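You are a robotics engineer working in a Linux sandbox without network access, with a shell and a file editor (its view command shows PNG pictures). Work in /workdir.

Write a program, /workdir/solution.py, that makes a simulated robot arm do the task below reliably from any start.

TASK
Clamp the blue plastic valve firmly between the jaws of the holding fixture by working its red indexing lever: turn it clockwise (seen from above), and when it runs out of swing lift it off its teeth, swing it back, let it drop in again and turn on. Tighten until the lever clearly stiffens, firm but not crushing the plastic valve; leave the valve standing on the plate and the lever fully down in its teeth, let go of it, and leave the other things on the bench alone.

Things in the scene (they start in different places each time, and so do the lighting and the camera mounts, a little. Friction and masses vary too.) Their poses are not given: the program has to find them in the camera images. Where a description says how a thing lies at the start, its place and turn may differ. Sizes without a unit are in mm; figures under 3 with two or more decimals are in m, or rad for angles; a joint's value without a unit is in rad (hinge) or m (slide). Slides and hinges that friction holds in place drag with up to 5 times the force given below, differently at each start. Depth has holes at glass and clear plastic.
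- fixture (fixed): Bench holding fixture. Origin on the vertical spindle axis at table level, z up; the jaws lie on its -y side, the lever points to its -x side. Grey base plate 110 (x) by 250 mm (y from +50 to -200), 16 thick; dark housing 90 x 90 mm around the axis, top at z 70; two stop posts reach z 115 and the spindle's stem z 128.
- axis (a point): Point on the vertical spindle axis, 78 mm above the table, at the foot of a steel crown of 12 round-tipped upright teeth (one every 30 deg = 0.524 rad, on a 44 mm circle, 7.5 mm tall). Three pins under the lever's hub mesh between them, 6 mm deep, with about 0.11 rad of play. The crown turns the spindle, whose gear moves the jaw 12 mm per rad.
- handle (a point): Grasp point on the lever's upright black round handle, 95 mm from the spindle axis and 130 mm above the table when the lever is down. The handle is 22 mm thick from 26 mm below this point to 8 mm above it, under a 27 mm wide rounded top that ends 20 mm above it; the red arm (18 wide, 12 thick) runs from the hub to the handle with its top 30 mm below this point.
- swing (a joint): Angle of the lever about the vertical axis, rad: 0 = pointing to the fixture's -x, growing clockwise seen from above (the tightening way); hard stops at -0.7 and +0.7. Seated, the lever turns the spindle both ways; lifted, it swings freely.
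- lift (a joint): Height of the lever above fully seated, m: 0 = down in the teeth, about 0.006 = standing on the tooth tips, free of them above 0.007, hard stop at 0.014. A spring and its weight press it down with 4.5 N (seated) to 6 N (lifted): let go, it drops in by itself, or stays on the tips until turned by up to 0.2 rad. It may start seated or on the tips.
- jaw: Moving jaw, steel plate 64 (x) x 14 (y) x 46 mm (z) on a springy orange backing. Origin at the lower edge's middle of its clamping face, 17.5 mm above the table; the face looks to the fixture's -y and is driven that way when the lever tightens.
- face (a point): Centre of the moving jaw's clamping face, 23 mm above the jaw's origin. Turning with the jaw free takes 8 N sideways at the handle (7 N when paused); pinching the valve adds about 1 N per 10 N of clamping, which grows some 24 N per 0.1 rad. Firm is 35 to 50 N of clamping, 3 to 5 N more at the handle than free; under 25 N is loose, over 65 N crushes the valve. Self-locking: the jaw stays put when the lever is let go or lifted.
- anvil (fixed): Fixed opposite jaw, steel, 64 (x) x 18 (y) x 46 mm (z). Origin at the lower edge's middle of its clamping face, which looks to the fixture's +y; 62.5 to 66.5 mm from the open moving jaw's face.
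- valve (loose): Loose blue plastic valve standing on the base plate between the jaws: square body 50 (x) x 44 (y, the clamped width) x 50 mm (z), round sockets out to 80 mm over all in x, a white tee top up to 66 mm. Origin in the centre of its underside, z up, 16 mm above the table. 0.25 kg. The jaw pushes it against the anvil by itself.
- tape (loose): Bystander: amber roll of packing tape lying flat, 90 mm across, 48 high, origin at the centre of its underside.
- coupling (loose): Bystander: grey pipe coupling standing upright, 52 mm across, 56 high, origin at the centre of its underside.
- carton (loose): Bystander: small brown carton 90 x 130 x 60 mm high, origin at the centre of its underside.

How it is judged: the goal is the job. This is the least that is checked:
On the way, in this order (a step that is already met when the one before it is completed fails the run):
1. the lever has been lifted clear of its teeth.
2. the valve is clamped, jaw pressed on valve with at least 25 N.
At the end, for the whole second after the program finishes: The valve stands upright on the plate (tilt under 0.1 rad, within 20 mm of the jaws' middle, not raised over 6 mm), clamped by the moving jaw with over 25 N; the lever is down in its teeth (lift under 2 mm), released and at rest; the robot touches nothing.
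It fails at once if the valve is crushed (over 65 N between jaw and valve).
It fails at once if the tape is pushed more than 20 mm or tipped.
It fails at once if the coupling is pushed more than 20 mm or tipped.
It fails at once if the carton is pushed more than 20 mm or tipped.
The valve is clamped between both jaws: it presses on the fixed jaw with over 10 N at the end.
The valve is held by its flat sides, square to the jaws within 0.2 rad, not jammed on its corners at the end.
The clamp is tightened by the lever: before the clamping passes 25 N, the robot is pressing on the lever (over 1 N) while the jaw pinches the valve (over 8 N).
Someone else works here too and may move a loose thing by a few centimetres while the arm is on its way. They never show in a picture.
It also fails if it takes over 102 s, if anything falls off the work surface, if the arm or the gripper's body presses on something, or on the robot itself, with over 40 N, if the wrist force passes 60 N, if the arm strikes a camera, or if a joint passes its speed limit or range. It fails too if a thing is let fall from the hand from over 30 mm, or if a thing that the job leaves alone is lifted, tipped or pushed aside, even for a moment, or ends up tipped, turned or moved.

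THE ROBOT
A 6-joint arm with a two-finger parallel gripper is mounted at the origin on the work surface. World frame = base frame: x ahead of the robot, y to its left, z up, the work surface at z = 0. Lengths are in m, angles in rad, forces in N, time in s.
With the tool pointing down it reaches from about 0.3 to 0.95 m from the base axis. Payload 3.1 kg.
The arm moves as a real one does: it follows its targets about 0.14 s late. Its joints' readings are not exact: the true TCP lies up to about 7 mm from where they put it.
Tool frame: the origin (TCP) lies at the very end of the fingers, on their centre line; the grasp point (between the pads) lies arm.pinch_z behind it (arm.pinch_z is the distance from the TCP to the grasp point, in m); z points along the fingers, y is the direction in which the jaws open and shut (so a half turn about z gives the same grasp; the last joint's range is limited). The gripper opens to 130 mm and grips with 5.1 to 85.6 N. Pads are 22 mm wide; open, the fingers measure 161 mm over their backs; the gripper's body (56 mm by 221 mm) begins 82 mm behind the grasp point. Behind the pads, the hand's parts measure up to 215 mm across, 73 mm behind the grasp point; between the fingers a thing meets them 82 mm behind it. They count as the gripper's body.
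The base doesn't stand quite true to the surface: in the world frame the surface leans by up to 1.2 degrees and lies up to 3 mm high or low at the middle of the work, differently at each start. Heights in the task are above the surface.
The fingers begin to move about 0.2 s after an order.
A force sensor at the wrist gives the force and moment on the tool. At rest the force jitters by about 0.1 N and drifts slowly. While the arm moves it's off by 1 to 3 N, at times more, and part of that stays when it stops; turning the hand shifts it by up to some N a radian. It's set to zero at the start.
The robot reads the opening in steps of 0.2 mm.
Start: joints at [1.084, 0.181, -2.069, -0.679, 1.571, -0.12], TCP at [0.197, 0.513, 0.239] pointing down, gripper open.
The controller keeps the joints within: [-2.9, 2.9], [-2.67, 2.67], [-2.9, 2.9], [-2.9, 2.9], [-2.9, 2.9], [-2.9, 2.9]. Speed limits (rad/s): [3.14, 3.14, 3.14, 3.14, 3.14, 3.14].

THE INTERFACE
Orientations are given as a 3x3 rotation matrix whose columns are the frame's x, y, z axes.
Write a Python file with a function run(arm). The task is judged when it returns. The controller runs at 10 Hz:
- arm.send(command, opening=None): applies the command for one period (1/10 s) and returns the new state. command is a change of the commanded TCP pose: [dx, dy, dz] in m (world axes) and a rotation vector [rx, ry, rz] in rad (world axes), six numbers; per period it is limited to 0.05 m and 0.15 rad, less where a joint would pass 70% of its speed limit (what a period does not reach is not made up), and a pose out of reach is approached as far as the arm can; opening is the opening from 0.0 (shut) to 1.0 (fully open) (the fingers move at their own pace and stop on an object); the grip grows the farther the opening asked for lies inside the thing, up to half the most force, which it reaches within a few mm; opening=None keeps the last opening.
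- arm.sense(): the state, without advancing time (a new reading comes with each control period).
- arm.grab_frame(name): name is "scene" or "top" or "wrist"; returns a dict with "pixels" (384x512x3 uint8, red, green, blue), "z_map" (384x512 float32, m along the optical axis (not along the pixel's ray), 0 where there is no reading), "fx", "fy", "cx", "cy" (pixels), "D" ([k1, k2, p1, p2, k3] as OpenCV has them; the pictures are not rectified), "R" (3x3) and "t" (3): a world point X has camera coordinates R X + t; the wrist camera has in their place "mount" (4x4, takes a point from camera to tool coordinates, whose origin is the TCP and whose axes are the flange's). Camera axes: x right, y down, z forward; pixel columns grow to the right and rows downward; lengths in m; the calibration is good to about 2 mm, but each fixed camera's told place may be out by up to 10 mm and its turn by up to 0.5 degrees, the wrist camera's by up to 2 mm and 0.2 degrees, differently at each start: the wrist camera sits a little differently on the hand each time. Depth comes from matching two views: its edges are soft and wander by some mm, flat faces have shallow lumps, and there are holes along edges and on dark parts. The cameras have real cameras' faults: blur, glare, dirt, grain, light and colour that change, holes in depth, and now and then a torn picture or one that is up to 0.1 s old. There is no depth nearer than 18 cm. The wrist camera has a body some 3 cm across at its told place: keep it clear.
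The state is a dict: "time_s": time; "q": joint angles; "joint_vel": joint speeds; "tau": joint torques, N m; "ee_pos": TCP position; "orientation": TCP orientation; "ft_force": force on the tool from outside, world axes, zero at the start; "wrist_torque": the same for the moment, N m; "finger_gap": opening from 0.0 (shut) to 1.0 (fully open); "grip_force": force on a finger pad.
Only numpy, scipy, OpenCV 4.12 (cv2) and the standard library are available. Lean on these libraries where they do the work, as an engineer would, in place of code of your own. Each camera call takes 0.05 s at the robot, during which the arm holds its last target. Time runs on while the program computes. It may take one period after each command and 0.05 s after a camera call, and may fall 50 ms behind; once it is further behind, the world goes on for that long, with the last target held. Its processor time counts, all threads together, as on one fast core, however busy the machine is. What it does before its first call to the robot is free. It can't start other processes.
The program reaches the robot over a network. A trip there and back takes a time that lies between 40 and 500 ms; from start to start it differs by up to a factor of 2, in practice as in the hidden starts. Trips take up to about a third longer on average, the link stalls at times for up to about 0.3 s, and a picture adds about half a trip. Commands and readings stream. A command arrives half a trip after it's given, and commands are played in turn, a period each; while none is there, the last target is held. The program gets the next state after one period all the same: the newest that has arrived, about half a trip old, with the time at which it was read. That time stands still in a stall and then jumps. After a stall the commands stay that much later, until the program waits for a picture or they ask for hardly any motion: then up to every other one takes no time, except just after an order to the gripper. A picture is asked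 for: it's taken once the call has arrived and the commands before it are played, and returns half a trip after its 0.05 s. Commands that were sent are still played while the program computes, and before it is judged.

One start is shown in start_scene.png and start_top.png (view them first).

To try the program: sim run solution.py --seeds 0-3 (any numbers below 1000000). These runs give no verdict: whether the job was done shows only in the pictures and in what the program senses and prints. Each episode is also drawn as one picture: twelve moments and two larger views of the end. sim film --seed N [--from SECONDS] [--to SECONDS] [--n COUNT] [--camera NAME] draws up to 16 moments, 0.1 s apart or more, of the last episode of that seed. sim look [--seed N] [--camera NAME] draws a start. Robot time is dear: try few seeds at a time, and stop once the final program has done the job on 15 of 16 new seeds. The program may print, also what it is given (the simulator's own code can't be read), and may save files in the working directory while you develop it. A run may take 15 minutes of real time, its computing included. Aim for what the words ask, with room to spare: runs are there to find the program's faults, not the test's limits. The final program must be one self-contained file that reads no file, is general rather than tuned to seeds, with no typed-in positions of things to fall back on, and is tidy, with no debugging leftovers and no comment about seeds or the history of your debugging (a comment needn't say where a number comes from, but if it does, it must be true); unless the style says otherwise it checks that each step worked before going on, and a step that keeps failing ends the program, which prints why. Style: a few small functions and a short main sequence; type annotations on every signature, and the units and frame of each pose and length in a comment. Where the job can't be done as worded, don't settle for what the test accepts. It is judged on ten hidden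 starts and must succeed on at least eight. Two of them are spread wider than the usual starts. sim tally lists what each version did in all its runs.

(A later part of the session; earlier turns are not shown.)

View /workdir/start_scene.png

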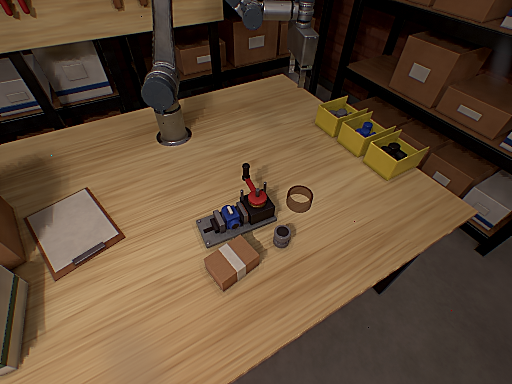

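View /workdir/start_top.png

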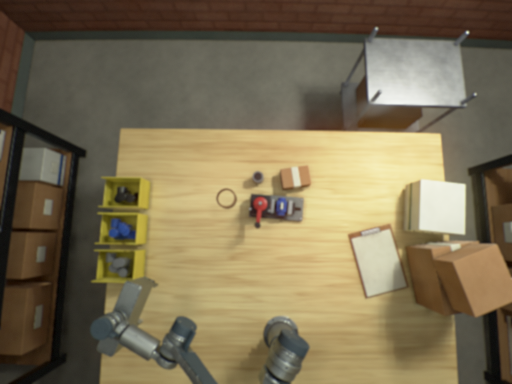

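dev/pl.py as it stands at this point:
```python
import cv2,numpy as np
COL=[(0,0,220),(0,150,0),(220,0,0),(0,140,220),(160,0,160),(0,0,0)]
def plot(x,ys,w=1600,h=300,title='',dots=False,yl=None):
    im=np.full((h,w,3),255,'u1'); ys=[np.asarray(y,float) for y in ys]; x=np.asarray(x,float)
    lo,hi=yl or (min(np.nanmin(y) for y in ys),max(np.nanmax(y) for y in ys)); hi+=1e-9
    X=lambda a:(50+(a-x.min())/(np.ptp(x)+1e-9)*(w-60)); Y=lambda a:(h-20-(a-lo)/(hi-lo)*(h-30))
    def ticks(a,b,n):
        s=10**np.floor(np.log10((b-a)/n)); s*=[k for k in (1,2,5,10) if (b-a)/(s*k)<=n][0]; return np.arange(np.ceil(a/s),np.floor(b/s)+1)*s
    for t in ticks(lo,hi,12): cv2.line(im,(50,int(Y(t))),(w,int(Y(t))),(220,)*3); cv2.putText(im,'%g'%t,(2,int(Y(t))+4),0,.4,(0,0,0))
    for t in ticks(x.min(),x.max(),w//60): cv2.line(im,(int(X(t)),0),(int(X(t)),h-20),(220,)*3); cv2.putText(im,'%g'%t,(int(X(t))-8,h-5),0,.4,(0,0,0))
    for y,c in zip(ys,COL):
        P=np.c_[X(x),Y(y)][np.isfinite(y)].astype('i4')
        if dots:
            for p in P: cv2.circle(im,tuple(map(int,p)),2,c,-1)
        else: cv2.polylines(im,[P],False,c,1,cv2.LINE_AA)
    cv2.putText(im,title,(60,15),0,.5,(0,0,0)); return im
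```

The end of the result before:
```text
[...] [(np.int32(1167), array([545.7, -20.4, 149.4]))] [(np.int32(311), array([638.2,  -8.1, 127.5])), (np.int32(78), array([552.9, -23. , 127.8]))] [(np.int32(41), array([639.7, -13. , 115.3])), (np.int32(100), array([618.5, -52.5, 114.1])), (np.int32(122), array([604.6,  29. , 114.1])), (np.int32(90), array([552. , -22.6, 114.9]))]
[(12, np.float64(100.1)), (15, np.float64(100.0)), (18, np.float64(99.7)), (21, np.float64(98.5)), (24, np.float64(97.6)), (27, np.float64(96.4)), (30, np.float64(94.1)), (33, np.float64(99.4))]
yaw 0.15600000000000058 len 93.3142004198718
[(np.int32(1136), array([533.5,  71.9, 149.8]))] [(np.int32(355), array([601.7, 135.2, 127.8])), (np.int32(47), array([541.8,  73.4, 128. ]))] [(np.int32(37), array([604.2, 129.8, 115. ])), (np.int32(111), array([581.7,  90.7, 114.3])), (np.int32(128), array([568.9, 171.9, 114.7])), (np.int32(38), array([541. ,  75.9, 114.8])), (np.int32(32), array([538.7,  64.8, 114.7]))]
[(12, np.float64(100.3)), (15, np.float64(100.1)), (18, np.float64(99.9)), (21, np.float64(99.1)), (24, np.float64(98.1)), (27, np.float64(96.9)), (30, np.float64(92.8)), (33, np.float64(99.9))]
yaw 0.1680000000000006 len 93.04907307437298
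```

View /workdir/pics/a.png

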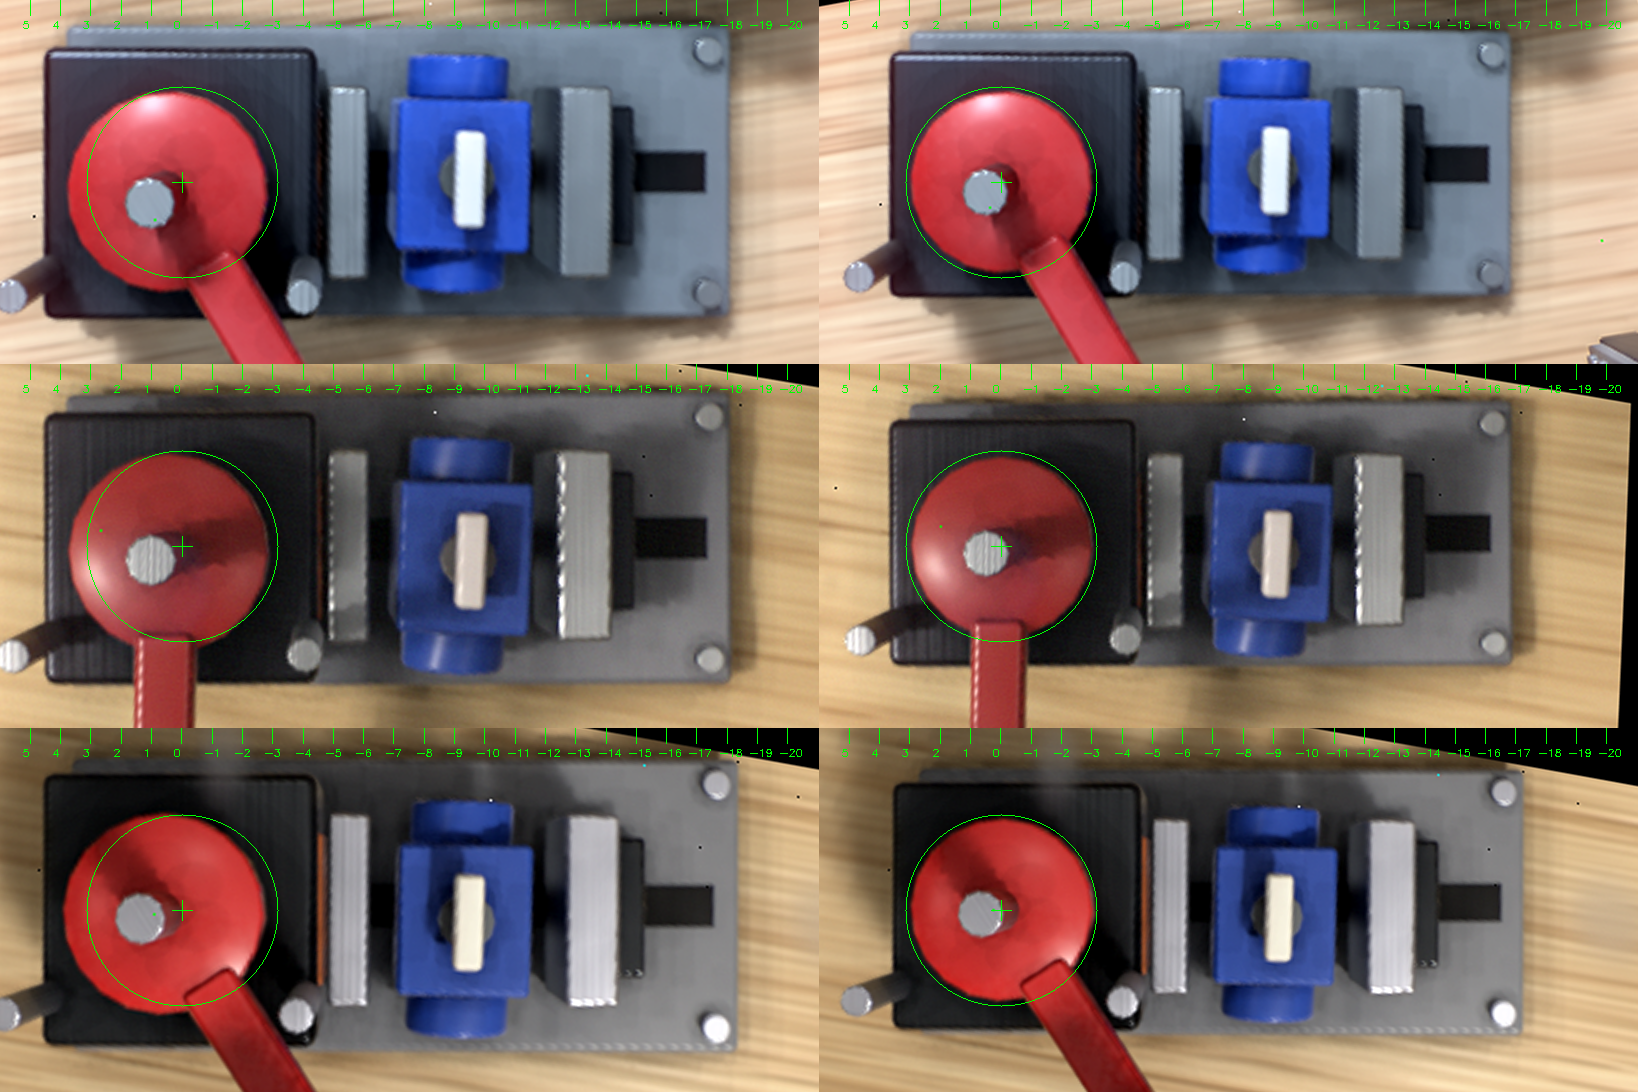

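```bash
cd /workdir; cat > dev/base.py <<'E'
"""Clamp the valve in the holding fixture by working the fixture's indexing lever.

Units: m, rad, N, s.  Frames (a pose is a 4x4 matrix that takes points to the world):
  world    the robot's base frame
  fixture  origin on the spindle axis at table level, z up, jaws on its -y side
  tool     origin at the TCP, z along the fingers, y along the opening
"""
from __future__ import annotations

from dataclasses import dataclass
from typing import Any, Callable

import cv2
import numpy as np
from scipy.optimize import least_squares
from scipy.spatial.transform import Rotation

Array = np.ndarray

PERIOD = 0.1            # s, control period
FULL_OPENING = 0.130    # m between the pads

LEVER_RADIUS = 0.095    # m, spindle axis to handle
ARM_TOP = 0.100         # m above the table, top of the red arm when seated
HUB_RADIUS = 0.030      # m
HUB_RIM_DROP = 0.008    # m, the hub's rim lies this far below the arm's top
PITCH = np.pi / 6       # rad from tooth to tooth
PLAY = 0.11             # rad, of the pins between the teeth

TIP_HEIGHT = 0.109      # m above the table, TCP when the pads are on the seated handle


class Failure(Exception):
    """A step did not work; the message says why."""


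# ---------------------------------------------------------------- geometry

def make_pose(rotation: Array, position: Array) -> Array:
    """4x4 pose from a 3x3 rotation and a position (m)."""
    pose = np.eye(4)
    pose[:3, :3], pose[:3, 3] = rotation, position
    return pose


def yawed(yaw: float, position: Any) -> Array:
    """Pose at `position` (m), turned by `yaw` (rad) about z."""
    return make_pose(Rotation.from_euler("z", yaw).as_matrix(), position)


def pointing_down(yaw: float, position: Any) -> Array:
    """Tool pose at `position` (m), fingers down, its x axis turned by `yaw` (rad)."""
    return yawed(yaw, position) @ np.diag([1.0, -1.0, -1.0, 1.0])


def into(frame: Array, points: Array) -> Array:
    """World `points` (..., 3; m) expressed in the frame whose pose is `frame`."""
    return (points - frame[:3, 3]) @ frame[:3, :3]


def handle_pose(fixture: Array, swing: float, lift: float = 0.0) -> Array:
    """World tool pose on the handle at `swing` (rad), raised by `lift` (m).

    The tool's x points at the spindle axis, so its -y is the tightening way.
    """
    position = [-LEVER_RADIUS * np.cos(swing), LEVER_RADIUS * np.sin(swing), TIP_HEIGHT + lift]
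    return fixture @ pointing_down(-swing, position)


# ---------------------------------------------------------------- robot

class Robot:
    """The arm, driven by absolute world tool poses."""

    def __init__(self, arm: Any) -> None:
        self.arm = arm
        self.state = arm.sense()
        self.target = self.pose()

    def pose(self) -> Array:
        """Measured world tool pose."""
        return make_pose(self.state["orientation"], self.state["ee_pos"])

    def force(self) -> Array:
        """Raw force on the tool, N, tool axes."""
        return self.state["ft_force"] @ self.state["orientation"]

    def gap(self) -> float:
        """Distance between the pads, m."""
        return self.state["finger_gap"] * FULL_OPENING

    def step(self, target: Array, gap: float | None = None) -> None:
        """Command a world tool pose, and a pad distance (m), for one period."""
        turn = Rotation.from_matrix(target[:3, :3] @ self.target[:3, :3].T).as_rotvec()
        command = np.r_[target[:3, 3] - self.target[:3, 3], turn]
        self.state = self.arm.send(command, None if gap is None else gap / FULL_OPENING)
        self.target = target

    def settle(self, gap: float | None = None) -> None:
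        """Hold the target until the readings show it has been carried out."""
        for _ in range(8):
            self.step(self.target, gap)
            gap = None

    def move(self, goal: Array, speed: float, gap: float | None = None) -> None:
        """Go straight to a world tool pose at a mean `speed` (m/s), easing in and out."""
        start = self.target
        shift = goal[:3, 3] - start[:3, 3]
        turn = Rotation.from_matrix(goal[:3, :3] @ start[:3, :3].T).as_rotvec()
        for share in eased(max(np.linalg.norm(shift) / speed, np.linalg.norm(turn) / 0.6)):
            rotation = Rotation.from_rotvec(share * turn).as_matrix() @ start[:3, :3]
            self.step(make_pose(rotation, start[:3, 3] + share * shift), gap)
            gap = None


def eased(duration: float) -> Array:
    """Shares from 0 to 1, one per period, of a smooth move that takes `duration` (s)."""
    count = max(3, int(np.ceil(duration / PERIOD)))
    return (1 - np.cos(np.pi * np.arange(1, count + 1) / count)) / 2


# ---------------------------------------------------------------- vision

@dataclass
class View:
    """One picture, with per-pixel geometry in the world frame."""
    red: Array      # mask
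    blue: Array     # mask
    eye: Array      # m, the camera's centre
    rays: Array     # direction through each pixel
    points: Array   # m, NaN where there is no depth

    def on_level(self, frame: Array, pixels: Any, height: float) -> Array:
        """Where the rays of `pixels` meet the plane z = `height` of `frame`: (n, 2), m, in it."""
        eye, rays = into(frame, self.eye), self.rays[pixels] @ frame[:3, :3]
        return eye[:2] + rays[:, :2] * (height - eye[2]) / rays[:, 2:]


def look(robot: Robot, camera: str) -> View:
    """Take a picture; for the wrist camera the arm must be at rest."""
    shot = robot.arm.grab_frame(camera)
    robot.state = robot.arm.sense()
    if "mount" in shot:
        pose = robot.pose() @ shot["mount"]
    else:
        pose = np.linalg.inv(make_pose(shot["R"], shot["t"]))
    depth = np.where(shot["z_map"] > 0, shot["z_map"], np.nan)
    matrix = np.array([[shot["fx"], 0, shot["cx"]], [0, shot["fy"], shot["cy"]], [0, 0, 1]])
    pixels = np.dstack(np.indices(depth.shape, dtype=np.float32)[::-1]).reshape(-1, 1, 2)
    flat = cv2.undistortPoints(pixels, matrix, np.asarray(shot["D"])).reshape(*depth.shape, 2)
    rays = np.dstack([flat, np.ones(depth.shape)]) @ pose[:3, :3].T
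    r, g, b = cv2.split(cv2.GaussianBlur(shot["pixels"].astype(np.float32), (3, 3), 0))
    return View(red=(r > 1.6 * g + 5) & (r > 1.35 * b + 5) & (r - g > 2.5 * (g - b)),
                blue=(b > 1.4 * r + 5) & (b > 1.15 * g),
                eye=pose[:3, 3], rays=rays, points=pose[:3, 3] + rays * depth[..., None])


def largest_blob(mask: Array, least: int, name: str) -> Array:
    """The largest connected part of `mask`, which must have `least` pixels."""
    closed = cv2.morphologyEx(mask.astype(np.uint8), cv2.MORPH_CLOSE, np.ones((3, 3), np.uint8))
    count, labels, stats, _ = cv2.connectedComponentsWithStats(closed)
    areas = stats[1:, cv2.CC_STAT_AREA]
    if count < 2 or areas.max() < least:
        raise Failure(f"cannot see the {name}")
    return labels == 1 + areas.argmax()


def rough_fixture(view: View) -> Array:
    """World pose of the fixture to a few cm, from a fixed camera's view of lever and valve."""
    xy, z = view.points[..., :2], view.points[..., 2]
    in_reach = (np.linalg.norm(xy, axis=-1) < 1.05) & (z > 0.05) & (z < 0.16)
    lever = largest_blob(view.red & in_reach, 40, "red lever")
    inset = cv2.distanceTransform(lever.astype(np.uint8), cv2.DIST_L2, 3)
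    hub = np.nanmedian(xy[inset > 0.6 * inset.max()], axis=0)
    near = (np.linalg.norm(xy - hub, axis=-1) < 0.16) & (z < 0.12)
    dx, dy = np.nanmedian(xy[largest_blob(view.blue & near, 15, "blue valve")], axis=0) - hub
    return yawed(np.arctan2(dx, -dy), [*hub, 0.0])


def table_frame(view: View, near: Array) -> Array:
    """The world pose `near`, dropped onto the table top and leaning with it."""
    points = into(near, view.points[::3, ::3].reshape(-1, 3))
    points = points[np.abs(points[:, 2]) < 0.03]
    if len(points) < 2000:
        raise Failure("cannot see the table")
    terms = np.c_[points[:, :2], np.ones(len(points))]
    plane = np.array([0.0, 0.0, np.percentile(points[:, 2], 35)])
    for band in (0.008, 0.005, 0.003, 0.002, 0.002):
        on = np.abs(points[:, 2] - terms @ plane) < band
        plane = np.linalg.lstsq(terms[on], points[on, 2], rcond=None)[0]
    return near @ make_pose(Rotation.from_rotvec([plane[1], -plane[0], 0]).as_matrix(), [0, 0, plane[2]])


def find_lever(view: View, table: Array) -> tuple[Array, Array, float]:
    """Spindle axis (xy, m), direction of the arm (xy) and lift (m), in the frame `table`."""
    points = into(table, view.points)
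    z = points[..., 2]
    lever = largest_blob(view.red & ~(z < 0.08), 3000, "red lever")
    contours, _ = cv2.findContours(lever.astype(np.uint8), cv2.RETR_EXTERNAL, cv2.CHAIN_APPROX_NONE)
    outline = max(contours, key=len)
    inset = cv2.distanceTransform(cv2.fillPoly(np.zeros(z.shape, np.uint8), [outline], 1), cv2.DIST_L2, 5)
    guess = view.on_level(table, inset == inset.max(), ARM_TOP).mean(axis=0)
    radius = np.linalg.norm(points[..., :2] - guess, axis=-1)
    top = float(np.median(z[lever & (radius > 0.011) & (radius < 0.019)]))
    rim = view.on_level(table, (outline[:, 0, 1], outline[:, 0, 0]), top - HUB_RIM_DROP)
    rim = rim[np.linalg.norm(rim - guess, axis=1) < HUB_RADIUS + 0.006]
    fit = least_squares(lambda c: np.linalg.norm(rim - c[:2], axis=1) - c[2], [*guess, HUB_RADIUS],
                        loss="cauchy", f_scale=0.0005)
    arm = view.on_level(table, lever, top) - fit.x[:2]
    arm = arm[np.abs(np.linalg.norm(arm, axis=1) - 0.055) < 0.015]
    print('hub', fit.x, np.mean(np.abs(fit.fun) < 0.001), len(arm), top)
    if not (abs(fit.x[2] - HUB_RADIUS) < 0.003 and np.mean(np.abs(fit.fun) < 0.001) > 0.5 and len(arm) > 200):
        raise Failure("the lever's outline does not fit")
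    return fit.x[:2], arm.mean(axis=0), top - ARM_TOP


def plate_yaw(view: View, centred: Array) -> float:
    """Turn (rad) about the axis, at the origin of `centred`, that lays the base plate on the depth."""
    points = into(centred, view.points[::2, ::2].reshape(-1, 3))
    radius = np.linalg.norm(points[:, :2], axis=1)
    x, y, z = points[(radius > 0.08) & (radius < 0.195) & (points[:, 2] < 0.025)].T
    vote = np.clip(z / 0.008 - 1, -1, 1)     # +1 at the plate's height, -1 on the table
    yaws = np.arange(-0.6, 0.6, 0.004)
    scores = [vote[(np.abs(x * c + y * s) < 0.055) & (y * c - x * s < 0)].sum()
              for c, s in zip(np.cos(yaws), np.sin(yaws))]
    if max(scores) < 500:
        raise Failure("cannot see the base plate")
    return float(yaws[np.argmax(scores)])


def find_valve(view: View, fixture: Array) -> tuple[Array, float]:
    """Centre (xy, m) and turn (rad) of the valve, fixture frame."""
    points = into(fixture, view.points)
    between = (np.abs(points[..., 1] + 0.095) < 0.05) & (np.abs(points[..., 2] - 0.066) < 0.004)
    top = largest_blob(view.blue & between, 500, "valve between the jaws")
    centre, _, angle = cv2.minAreaRect(view.on_level(fixture, top, 0.066).astype(np.float32))
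    return np.array(centre), float(np.radians((angle + 45) % 90 - 45))


@dataclass
class Survey:
    """What the wrist camera tells about the fixture."""
    fixture: Array      # world pose
    swing: float        # rad
    lift: float         # m
    valve: Array        # xy, m, fixture frame
    valve_turn: float   # rad, fixture frame


def survey(view: View, guess: Array) -> Survey:
    """Measure fixture, lever and valve in a wrist view, given a rough world pose of the fixture."""
    table = table_frame(view, guess)
    axis, arm, lift = find_lever(view, table)
    centred = table @ yawed(0.0, [*axis, 0.0])
    yaw = plate_yaw(view, centred)
    fixture = centred @ yawed(yaw, [0.0, 0.0, 0.0])
    return Survey(fixture, float(np.arctan2(arm[1], -arm[0]) + yaw), lift, *find_valve(view, fixture))
E
cat > dev/t1.py <<'E'
import pickle,glob,sys,time,numpy as np
sys.path.insert(0,'dev'); from base import *
np.set_printoptions(precision=4,suppress=True)
class A:
    def __init__(s,f,st): s.f,s.st=f,st
    def sense(s): return s.st
    def grab_frame(s,n): return s.f
for p in sorted(glob.glob('data/c*.pkl')):
    o=pickle.load(open(p,'rb')); st=o.get('s') or o['views'][0][1]
    for n in('scene','top'):
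        g=rough_fixture(look(Robot(A(o[n],st)),n)); print(n,g[:2,3],np.arctan2(g[1,0],g[0,0]))
    for f,s in o.get('views',[])[:1]:
        t=time.time();S=survey(look(Robot(A(f,s)),'wrist'),g); print(S.fixture[:3,3],np.arctan2(S.fixture[1,0],S.fixture[0,0]),S.swing,S.lift,S.valve,S.valve_turn,time.time()-t, handle_pose(S.fixture,S.swing,.041)[:3,3])
E
python3 dev/t1.py
```

```text
scene [0.6255 0.1271] -0.07433898003515414
top [0.6026 0.1179] -0.0617158047598579
hub [0.0218 0.0153 0.0304] 0.9516129032258065 1186 0.10002993694812326
[0.6253 0.1318 0.0079] -0.1658899809193836 -0.5625888463961836 2.993694812325476e-05 [ 0.0014 -0.0928] -0.023845544926405986 0.06739211082458496 [0.5347 0.0925 0.1555]
scene [ 0.6383 -0.0128] 0.18130192799355088
top [0.6215 0.0001] 0.2961483441287205
hub [ 0.0131 -0.012   0.0302] 0.9392712550607287 1065 0.09989284135776885
[ 0.6375 -0.0076  0.005 ] 0.16014965966015157 0.008181825762462763 -0.00010715864223115323 [-0.0036 -0.0928] -0.0238560644127118 0.06276512145996094 [ 0.5434 -0.0207  0.155 ]
scene [0.6143 0.1276] 0.19471169750451223
top [0.582  0.1197] 0.30747061402966847
hub [0.0235 0.0095 0.0308] 0.9402390438247012 1179 0.10004068989503909
[0.6016 0.1359 0.0039] 0.16747518491022229 -0.608570575070648 4.068989503908105e-05 [-0.0029 -0.0932] -0.026101641843866614 0.05785512924194336 [0.533  0.0694 0.1536]
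scene [0.6158 0.0356] 0.14907959862746628
top [0.5923 0.0319] 0.2001501299794695
scene [0.5113 0.2478] 0.41958033765597524
top [0.4903 0.2577] 0.33619584233848654
scene [0.6416 0.0178] -0.24065366841142305
top [0.6308 0.0314] -0.31481560771834605
scene [0.6571 0.0288] -0.21733916262609804
top [0.64   0.0449] -0.11714834356957289
```

```bash
cd /workdir; cat > dev/rec.py <<'E'

_run = run
def run(arm):
    import pickle, time, traceback
    log={'steps':[],'frames':[],'notes':NOTES}
    class W:
        pinch_z=arm.pinch_z; MotionError=arm.MotionError
        def sense(s): return arm.sense()
        def send(s,c,opening=None):
            st=arm.send(c,opening); log['steps'].append((np.array(c),opening,st)); return st
        def grab_frame(s,n):
            f=arm.grab_frame(n); log['frames'].append((n,f,arm.sense())); return f
    try: _run(W())
    except Exception: traceback.print_exc(file=__import__('sys').stdout)
    name='/workdir/data/r_%d.pkl'%(time.time_ns()//1000%10**11); print(name)
    pickle.dump(log,open(name,'wb'))
E
cat > dev/e1.py <<'E'

NOTES={}
def run(arm):
    np.set_printoptions(precision=4,suppress=True)
    R=Robot(arm)
    g=rough_fixture(look(R,'top'))
    R.move(g@pointing_down(0,[-.04,-.05,.25]),.2); R.settle()
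    v=look(R,'wrist'); R.target=R.pose(); S=survey(v,g); print(S); F=S.fixture; NOTES['F']=F
    s=S.swing
    R.move(handle_pose(F,s,S.lift+.06),.1,.06); R.move(handle_pose(F,s,S.lift),.05); R.settle()
    t=R.force(); R.settle(.021); R.settle(); print('gap',R.gap(),R.state['grip_force'],R.force()-t)
    R.settle(.019); print('gap',R.gap(),R.state['grip_force'],R.force()-t)
    R.settle(.024); print('gap',R.gap(),R.state['grip_force'],R.force()-t)
    R.move(handle_pose(F,s,0),.02)
    def arc(a,b,v,l=0):
        for x in np.linspace(a,b,int(abs(b-a)/v*10)+2)[1:]:
            R.step(handle_pose(F,x,l))
            if np.linalg.norm(R.force()-t)>45: raise Failure('f')
    arc(s,.6,.25); R.settle(); arc(.6,.545,.25); R.settle()
    R.settle(.020); print('gap',R.gap(),R.state['grip_force'],R.force()-t)
    R.move(handle_pose(F,.545,.0105),.015); R.settle()
    e=.545-2*PITCH
    arc(.545,e,.4,.0105); R.settle()
    R.move(handle_pose(F,e,0),.015); R.settle(); R.settle(.024)
    # slow stroke with stop on a rise
    x=e; fs=[]
    while x<.62:
        x+=.01; R.step(handle_pose(F,x)); fs.append((R.force()-t)[1])
        if len(fs)>35 and np.mean(fs[-4:])>np.median(fs[15:-10])+2.8: break
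    R.settle();R.settle(); arc(x,x-.06,.2); R.settle(); R.settle(.06); R.move(handle_pose(F,x-.06,.08),.08)
    R.move(F@pointing_down(0,[-.04,-.05,.25]),.15); R.settle(); print(survey(look(R,'wrist'),F))
E
cat dev/base.py dev/e1.py dev/rec.py > dev/x.py; sim run dev/x.py --seeds 7-8
cat > dev/tr.py <<'E'
import pickle,glob,cv2,numpy as np,sys,os
sys.path.insert(0,'dev'); from pl import plot
files=sys.argv[2:] or sorted(glob.glob('data/r_*.pkl'),key=os.path.getmtime)[-int(sys.argv[1]):]
R=[]
for p in files:
    o=pickle.load(open(p,'rb')); F=o['notes']['F']; S=[s for _,_,s in o['steps']]
    t=np.array([s['time_s'] for s in S]); P=(np.array([s['ee_pos'] for s in S])-F[:3,3])@F[:3,:3]
    f=np.array([s['ft_force']@s['orientation'] for s in S]); sw=np.arctan2(P[:,1],-P[:,0]); r=np.hypot(*P[:,:2].T)
    m=P[:,2]<.135; f-=np.median(f[m][:5],0); g=np.array([s['finger_gap']*130 for s in S]); gf=np.array([s['grip_force'] for s in S])
    R.append(plot(t[m],list(f[m].T),h=330,title=p+' radial(r) tangential(g) z(b)',w=1800))
    R.append(plot(t[m],[sw[m]*10,(P[m,2]-.109)*1000,(r[m]-.095)*1000,g[m]-22,gf[m]/4],h=230,yl=(-8,13),title='swing*10(r) lift(g) dr(b) gap-22(o) grip/4',w=1800))
cv2.imwrite('pics/a.png',np.vstack(R))
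E
python3 dev/tr.py 2
```

View /workdir/pics/a.png

```text
seed 7: ran (40.83 s, 0.2 s of it while the program computed)
  peaks (forces smoothed over 0.04 s; joint_speed as a share of its limit): {'wrist_N': 15.8, 'joint_speed': 0.22}
  printed:
    hub [0.022  0.015  0.0304] 0.9486166007905138 1219 0.09994723091748958
    Survey(fixture=array([[ 0.9855,  0.1687, -0.0202,  0.6255],
           [-0.169 ,  0.9855, -0.0172,  0.1315],
           [ 0.017 ,  0.0204,  0.9996,  0.008 ],
           [ 0.    ,  0.    ,  0.    ,  1.    ]]), swing=-0.5630988088477229, lift=-5.2769082510423226e-05, valve=array([ 0.0028, -0.0923]), valve_turn=-0.020729513292958773)
    gap 0.021636754103390093 23.203313730773516 [-0.6582 -0.4934  0.0851]
    gap 0.021420386562356192 42.47565287593716 [-0.6593 -0.586  -0.0033]
    gap 0.024016797054763 0.0 [-0.2101 -0.2277  0.1155]
    gap 0.021420386562356192 42.332477548043244 [-1.7291  5.1905 -1.8644]
    hub [0.0003 0.0003 0.0304] 0.9585062240663901 1075 0.0999978297331745
    Survey(fixture=array([[ 0.9861,  0.1647, -0.0203,  0.6259],
           [-0.1651,  0.9861, -0.018 ,  0.1318],
           [ 0.017 ,  0.0211,  0.9996,  0.0082],
           [ 0.    ,  0.    ,  0.    ,  1.    ]]), swing=0.16807394130977088, lift=-2.170266825501921e-06, valve=array([ 0.0013, -0.1029]), valve_turn=-0.00793555425816361)
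    /workdir/data/r_14002656101.pkl
seed 8: ran (43.53 s, 0.13 s of it while the program computed)
  peaks (forces smoothed over 0.04 s; joint_speed as a share of its limit): {'wrist_N': 17.86, 'joint_speed': 0.34}
  printed:
    hub [0.023  0.0095 0.0305] 0.9425287356321839 1187 0.10012424760326935
    Survey(fixture=array([[ 0.9867, -0.1627, -0.0059,  0.6011],
           [ 0.1627,  0.9867,  0.0009,  0.1356],
           [ 0.0057, -0.0019,  1.    ,  0.0039],
           [ 0.    ,  0.    ,  0.    ,  1.    ]]), swing=-0.6108728884466763, lift=0.00012424760326934514, valve=array([-0.0026, -0.0931]), valve_turn=-0.023505326097148366)
    gap 0.021636754103390093 22.99761545577672 [-0.5731 -0.209  -0.151 ]
    gap 0.021420386562356192 42.795015841620625 [-0.4315 -0.2758 -0.1663]
    gap 0.024016797054763 0.0 [-0.234   0.0087 -0.3695]
    gap 0.021420386562356192 42.799063324928284 [-2.8781 -2.4048  0.4051]
    hub [0.0001 0.0006 0.0307] 0.9552845528455285 1112 0.10023810967874372
    Survey(fixture=array([[ 0.986 , -0.1667, -0.0058,  0.6011],
           [ 0.1667,  0.986 ,  0.0008,  0.1363],
           [ 0.0056, -0.0017,  1.    ,  0.0039],
           [ 0.    ,  0.    ,  0.    ,  1.    ]]), swing=0.4073713035558052, lift=0.00023810967874371425, valve=array([-0.0026, -0.1054]), valve_turn=-0.005840312270543769)
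    /workdir/data/r_14004306382.pkl
seed 7 drawn, picture: /workdir/pics/film_9_7.png
seed 8 drawn, picture: /workdir/pics/film_9_8.png
2 run
```

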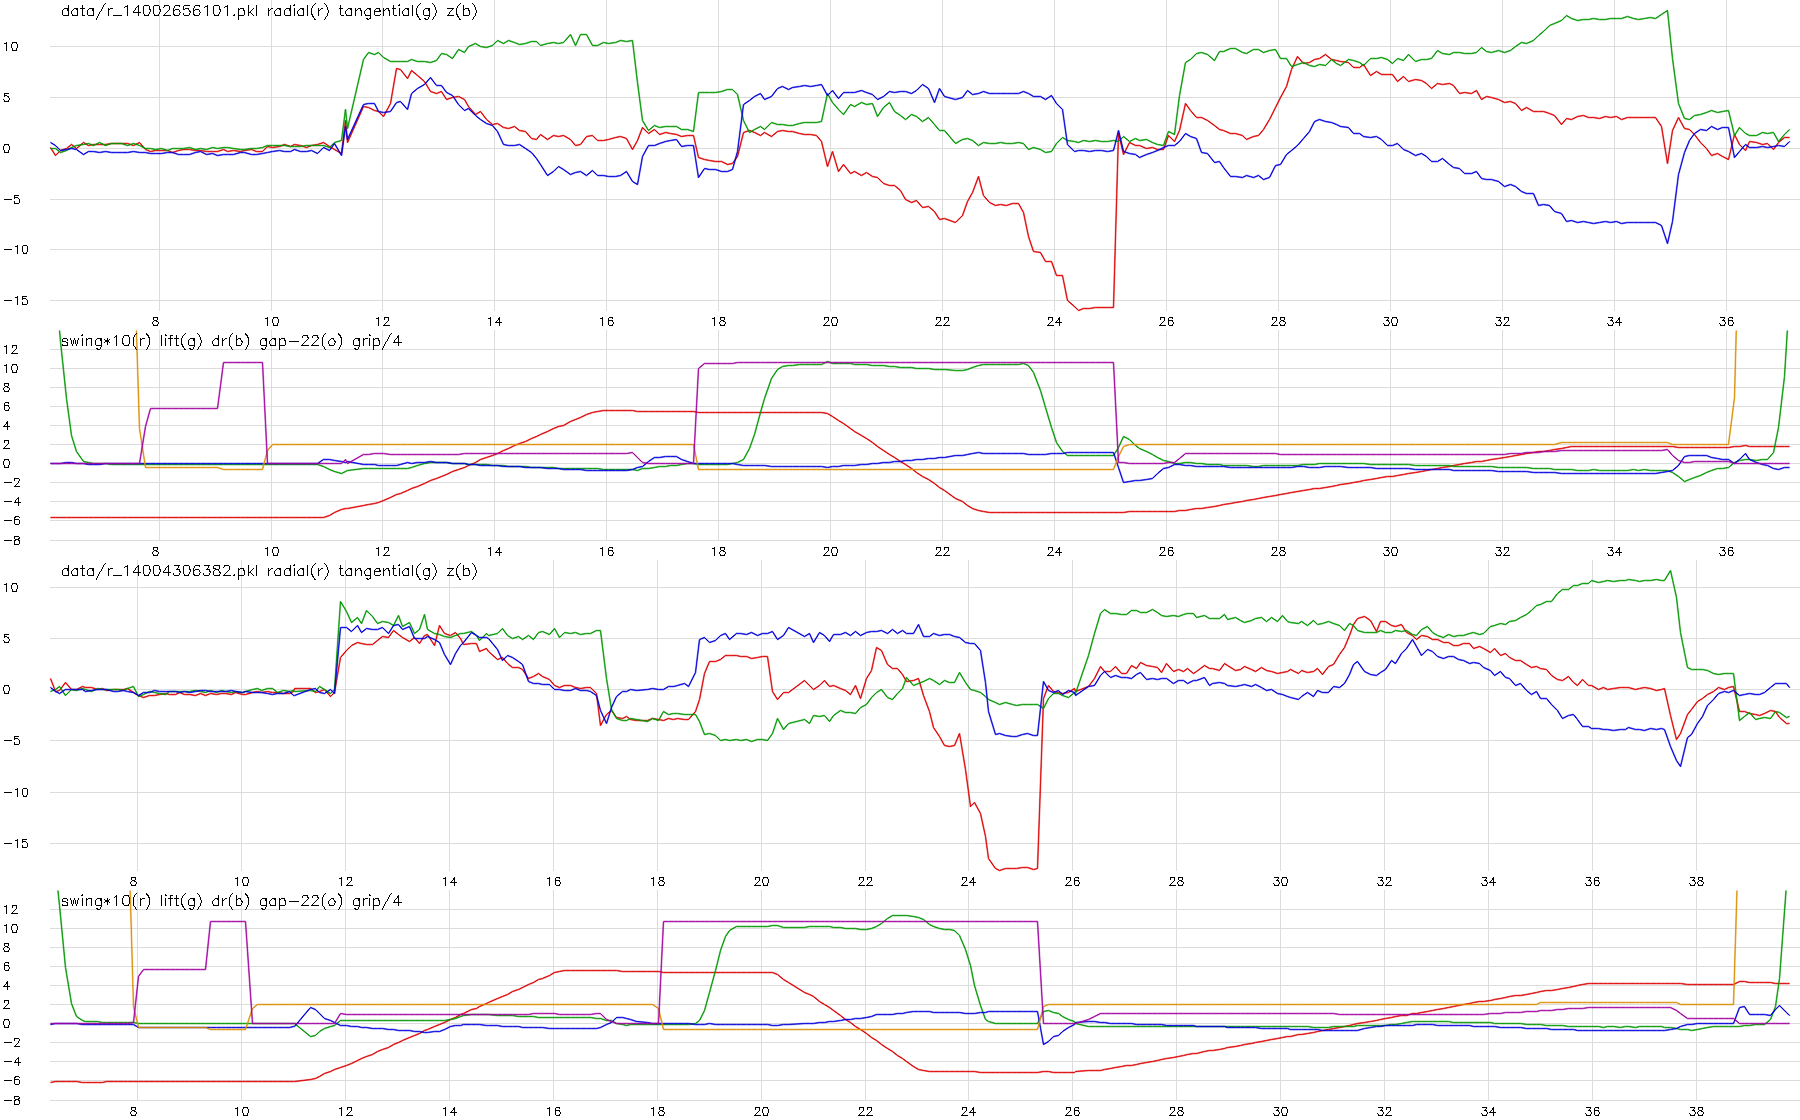

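```bash
cd /workdir; cat > dev/tr2.py <<'E'
import pickle,glob,cv2,numpy as np,sys,os
sys.path.insert(0,'dev'); from pl import plot
files=sys.argv[2:] or sorted(glob.glob('data/r_*.pkl'),key=os.path.getmtime)[-int(sys.argv[1]):]
R=[]
for p in files:
    o=pickle.load(open(p,'rb')); F=o['notes']['F']; S=[s for _,_,s in o['steps']]
    t=np.array([s['time_s'] for s in S]); P=(np.array([s['ee_pos'] for s in S])-F[:3,3])@F[:3,:3]
    f=np.array([s['ft_force']@s['orientation'] for s in S]); sw=np.arctan2(P[:,1],-P[:,0]); r=np.hypot(*P[:,:2].T)
    X=np.array([s['orientation'][:,0] for s in S])@F[:3,:3]; yaw=-np.arctan2(X[:,1],X[:,0])
    m=P[:,2]<.135; f-=np.median(f[m][:5],0); g=np.array([s['finger_gap']*130 for s in S]); gf=np.array([s['grip_force'] for s in S])
    m&=(g>22.5)&(gf>1.5)
    R.append(np.hstack([plot(x[m],[2*gf[m],2*gf[m]+.116*f[m,0],f[m,1]+.116*f[m,0]],h=450,w=900,dots=True,yl=(4,15),title='2grip(r) corrected(g) wrist corr(b)') for x in (t,sw)]))
    R.append(plot(t[m],[(yaw-sw)[m]],w=1800,h=150,title='yaw-swing',dots=True))
cv2.imwrite('pics/a.png',np.vstack(R))
E
python3 dev/tr2.py 2
```

View /workdir/pics/a.png

View /workdir/pics/film_9_7.png

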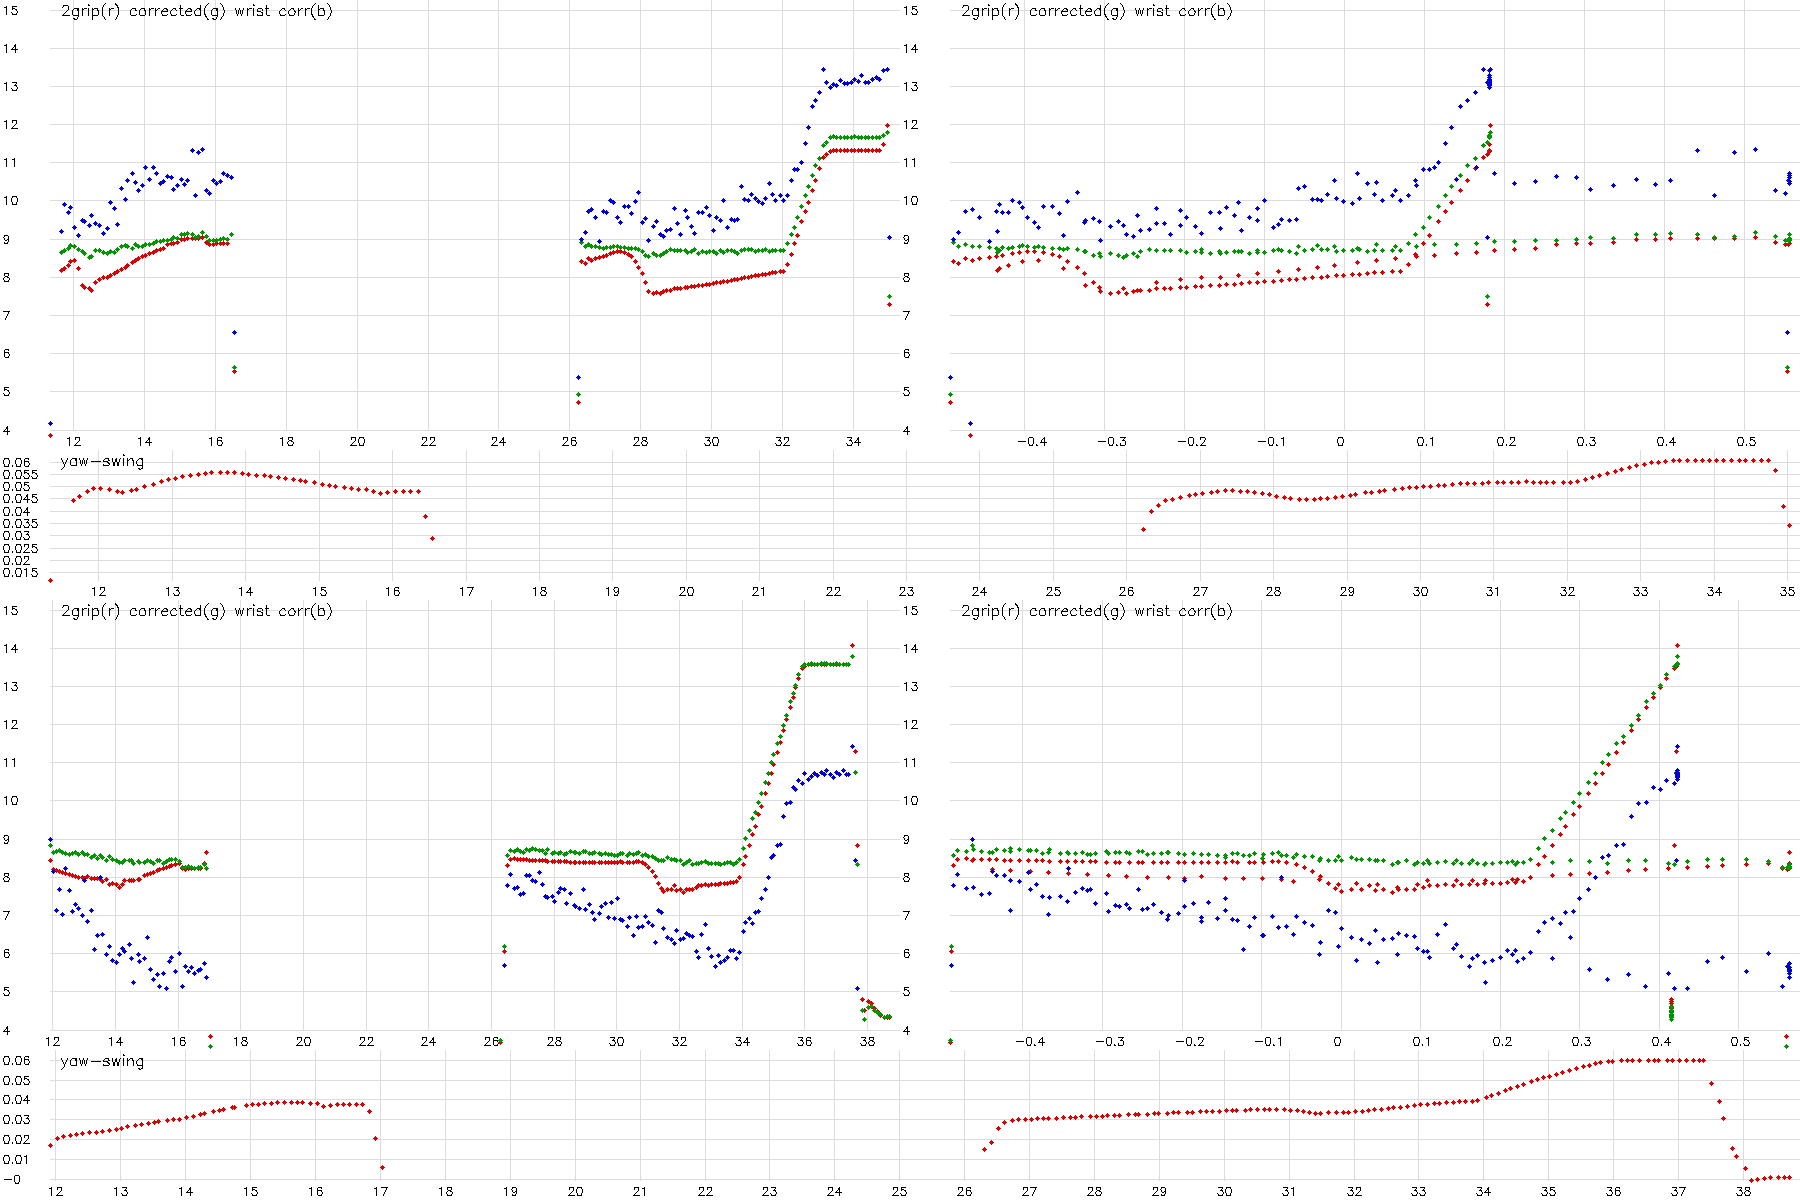

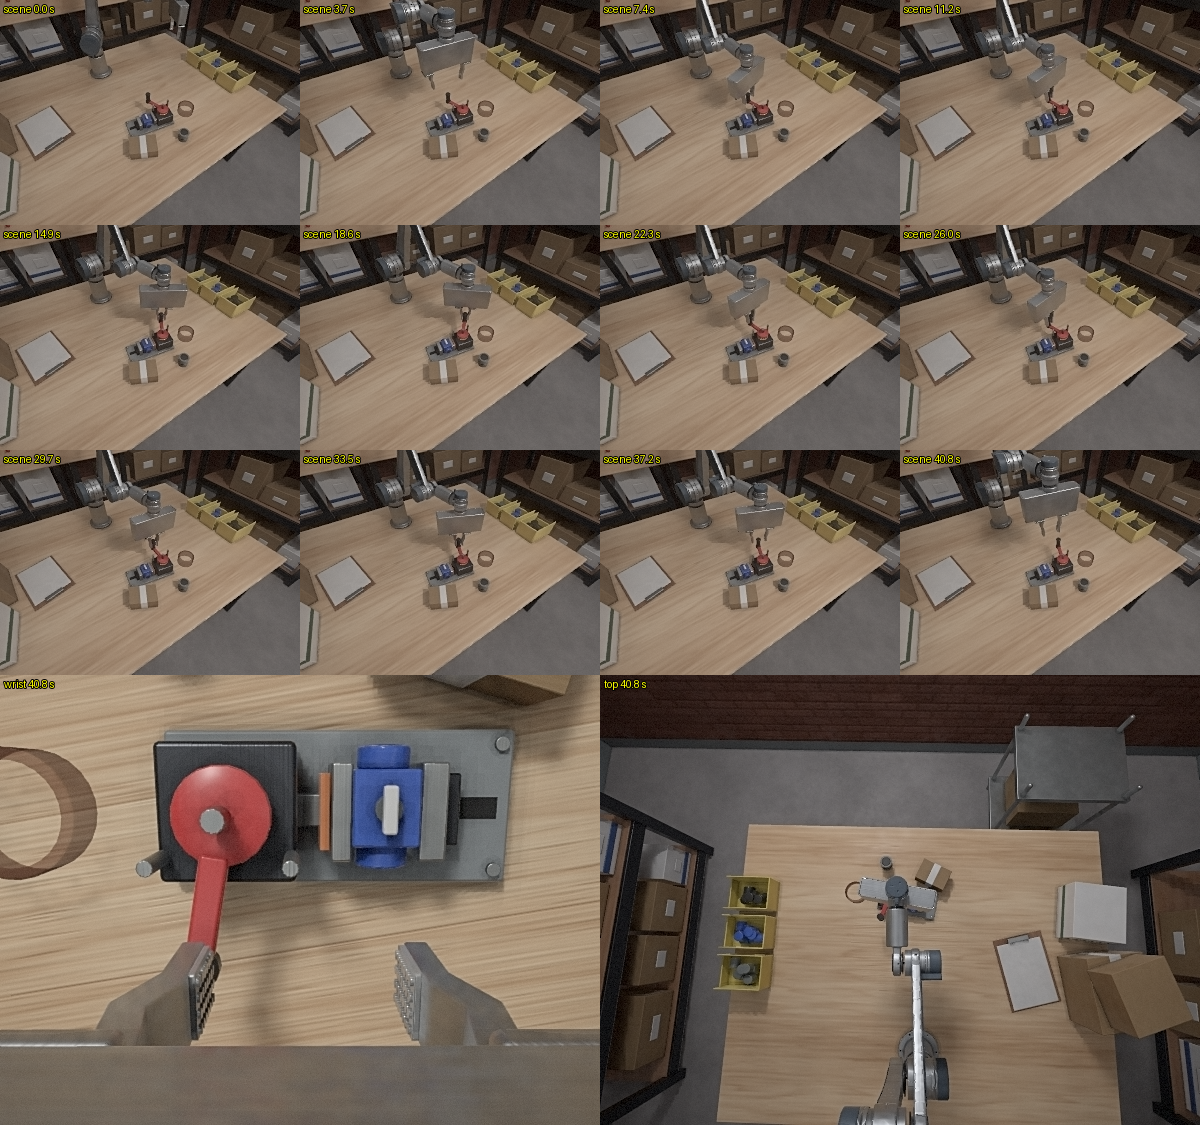

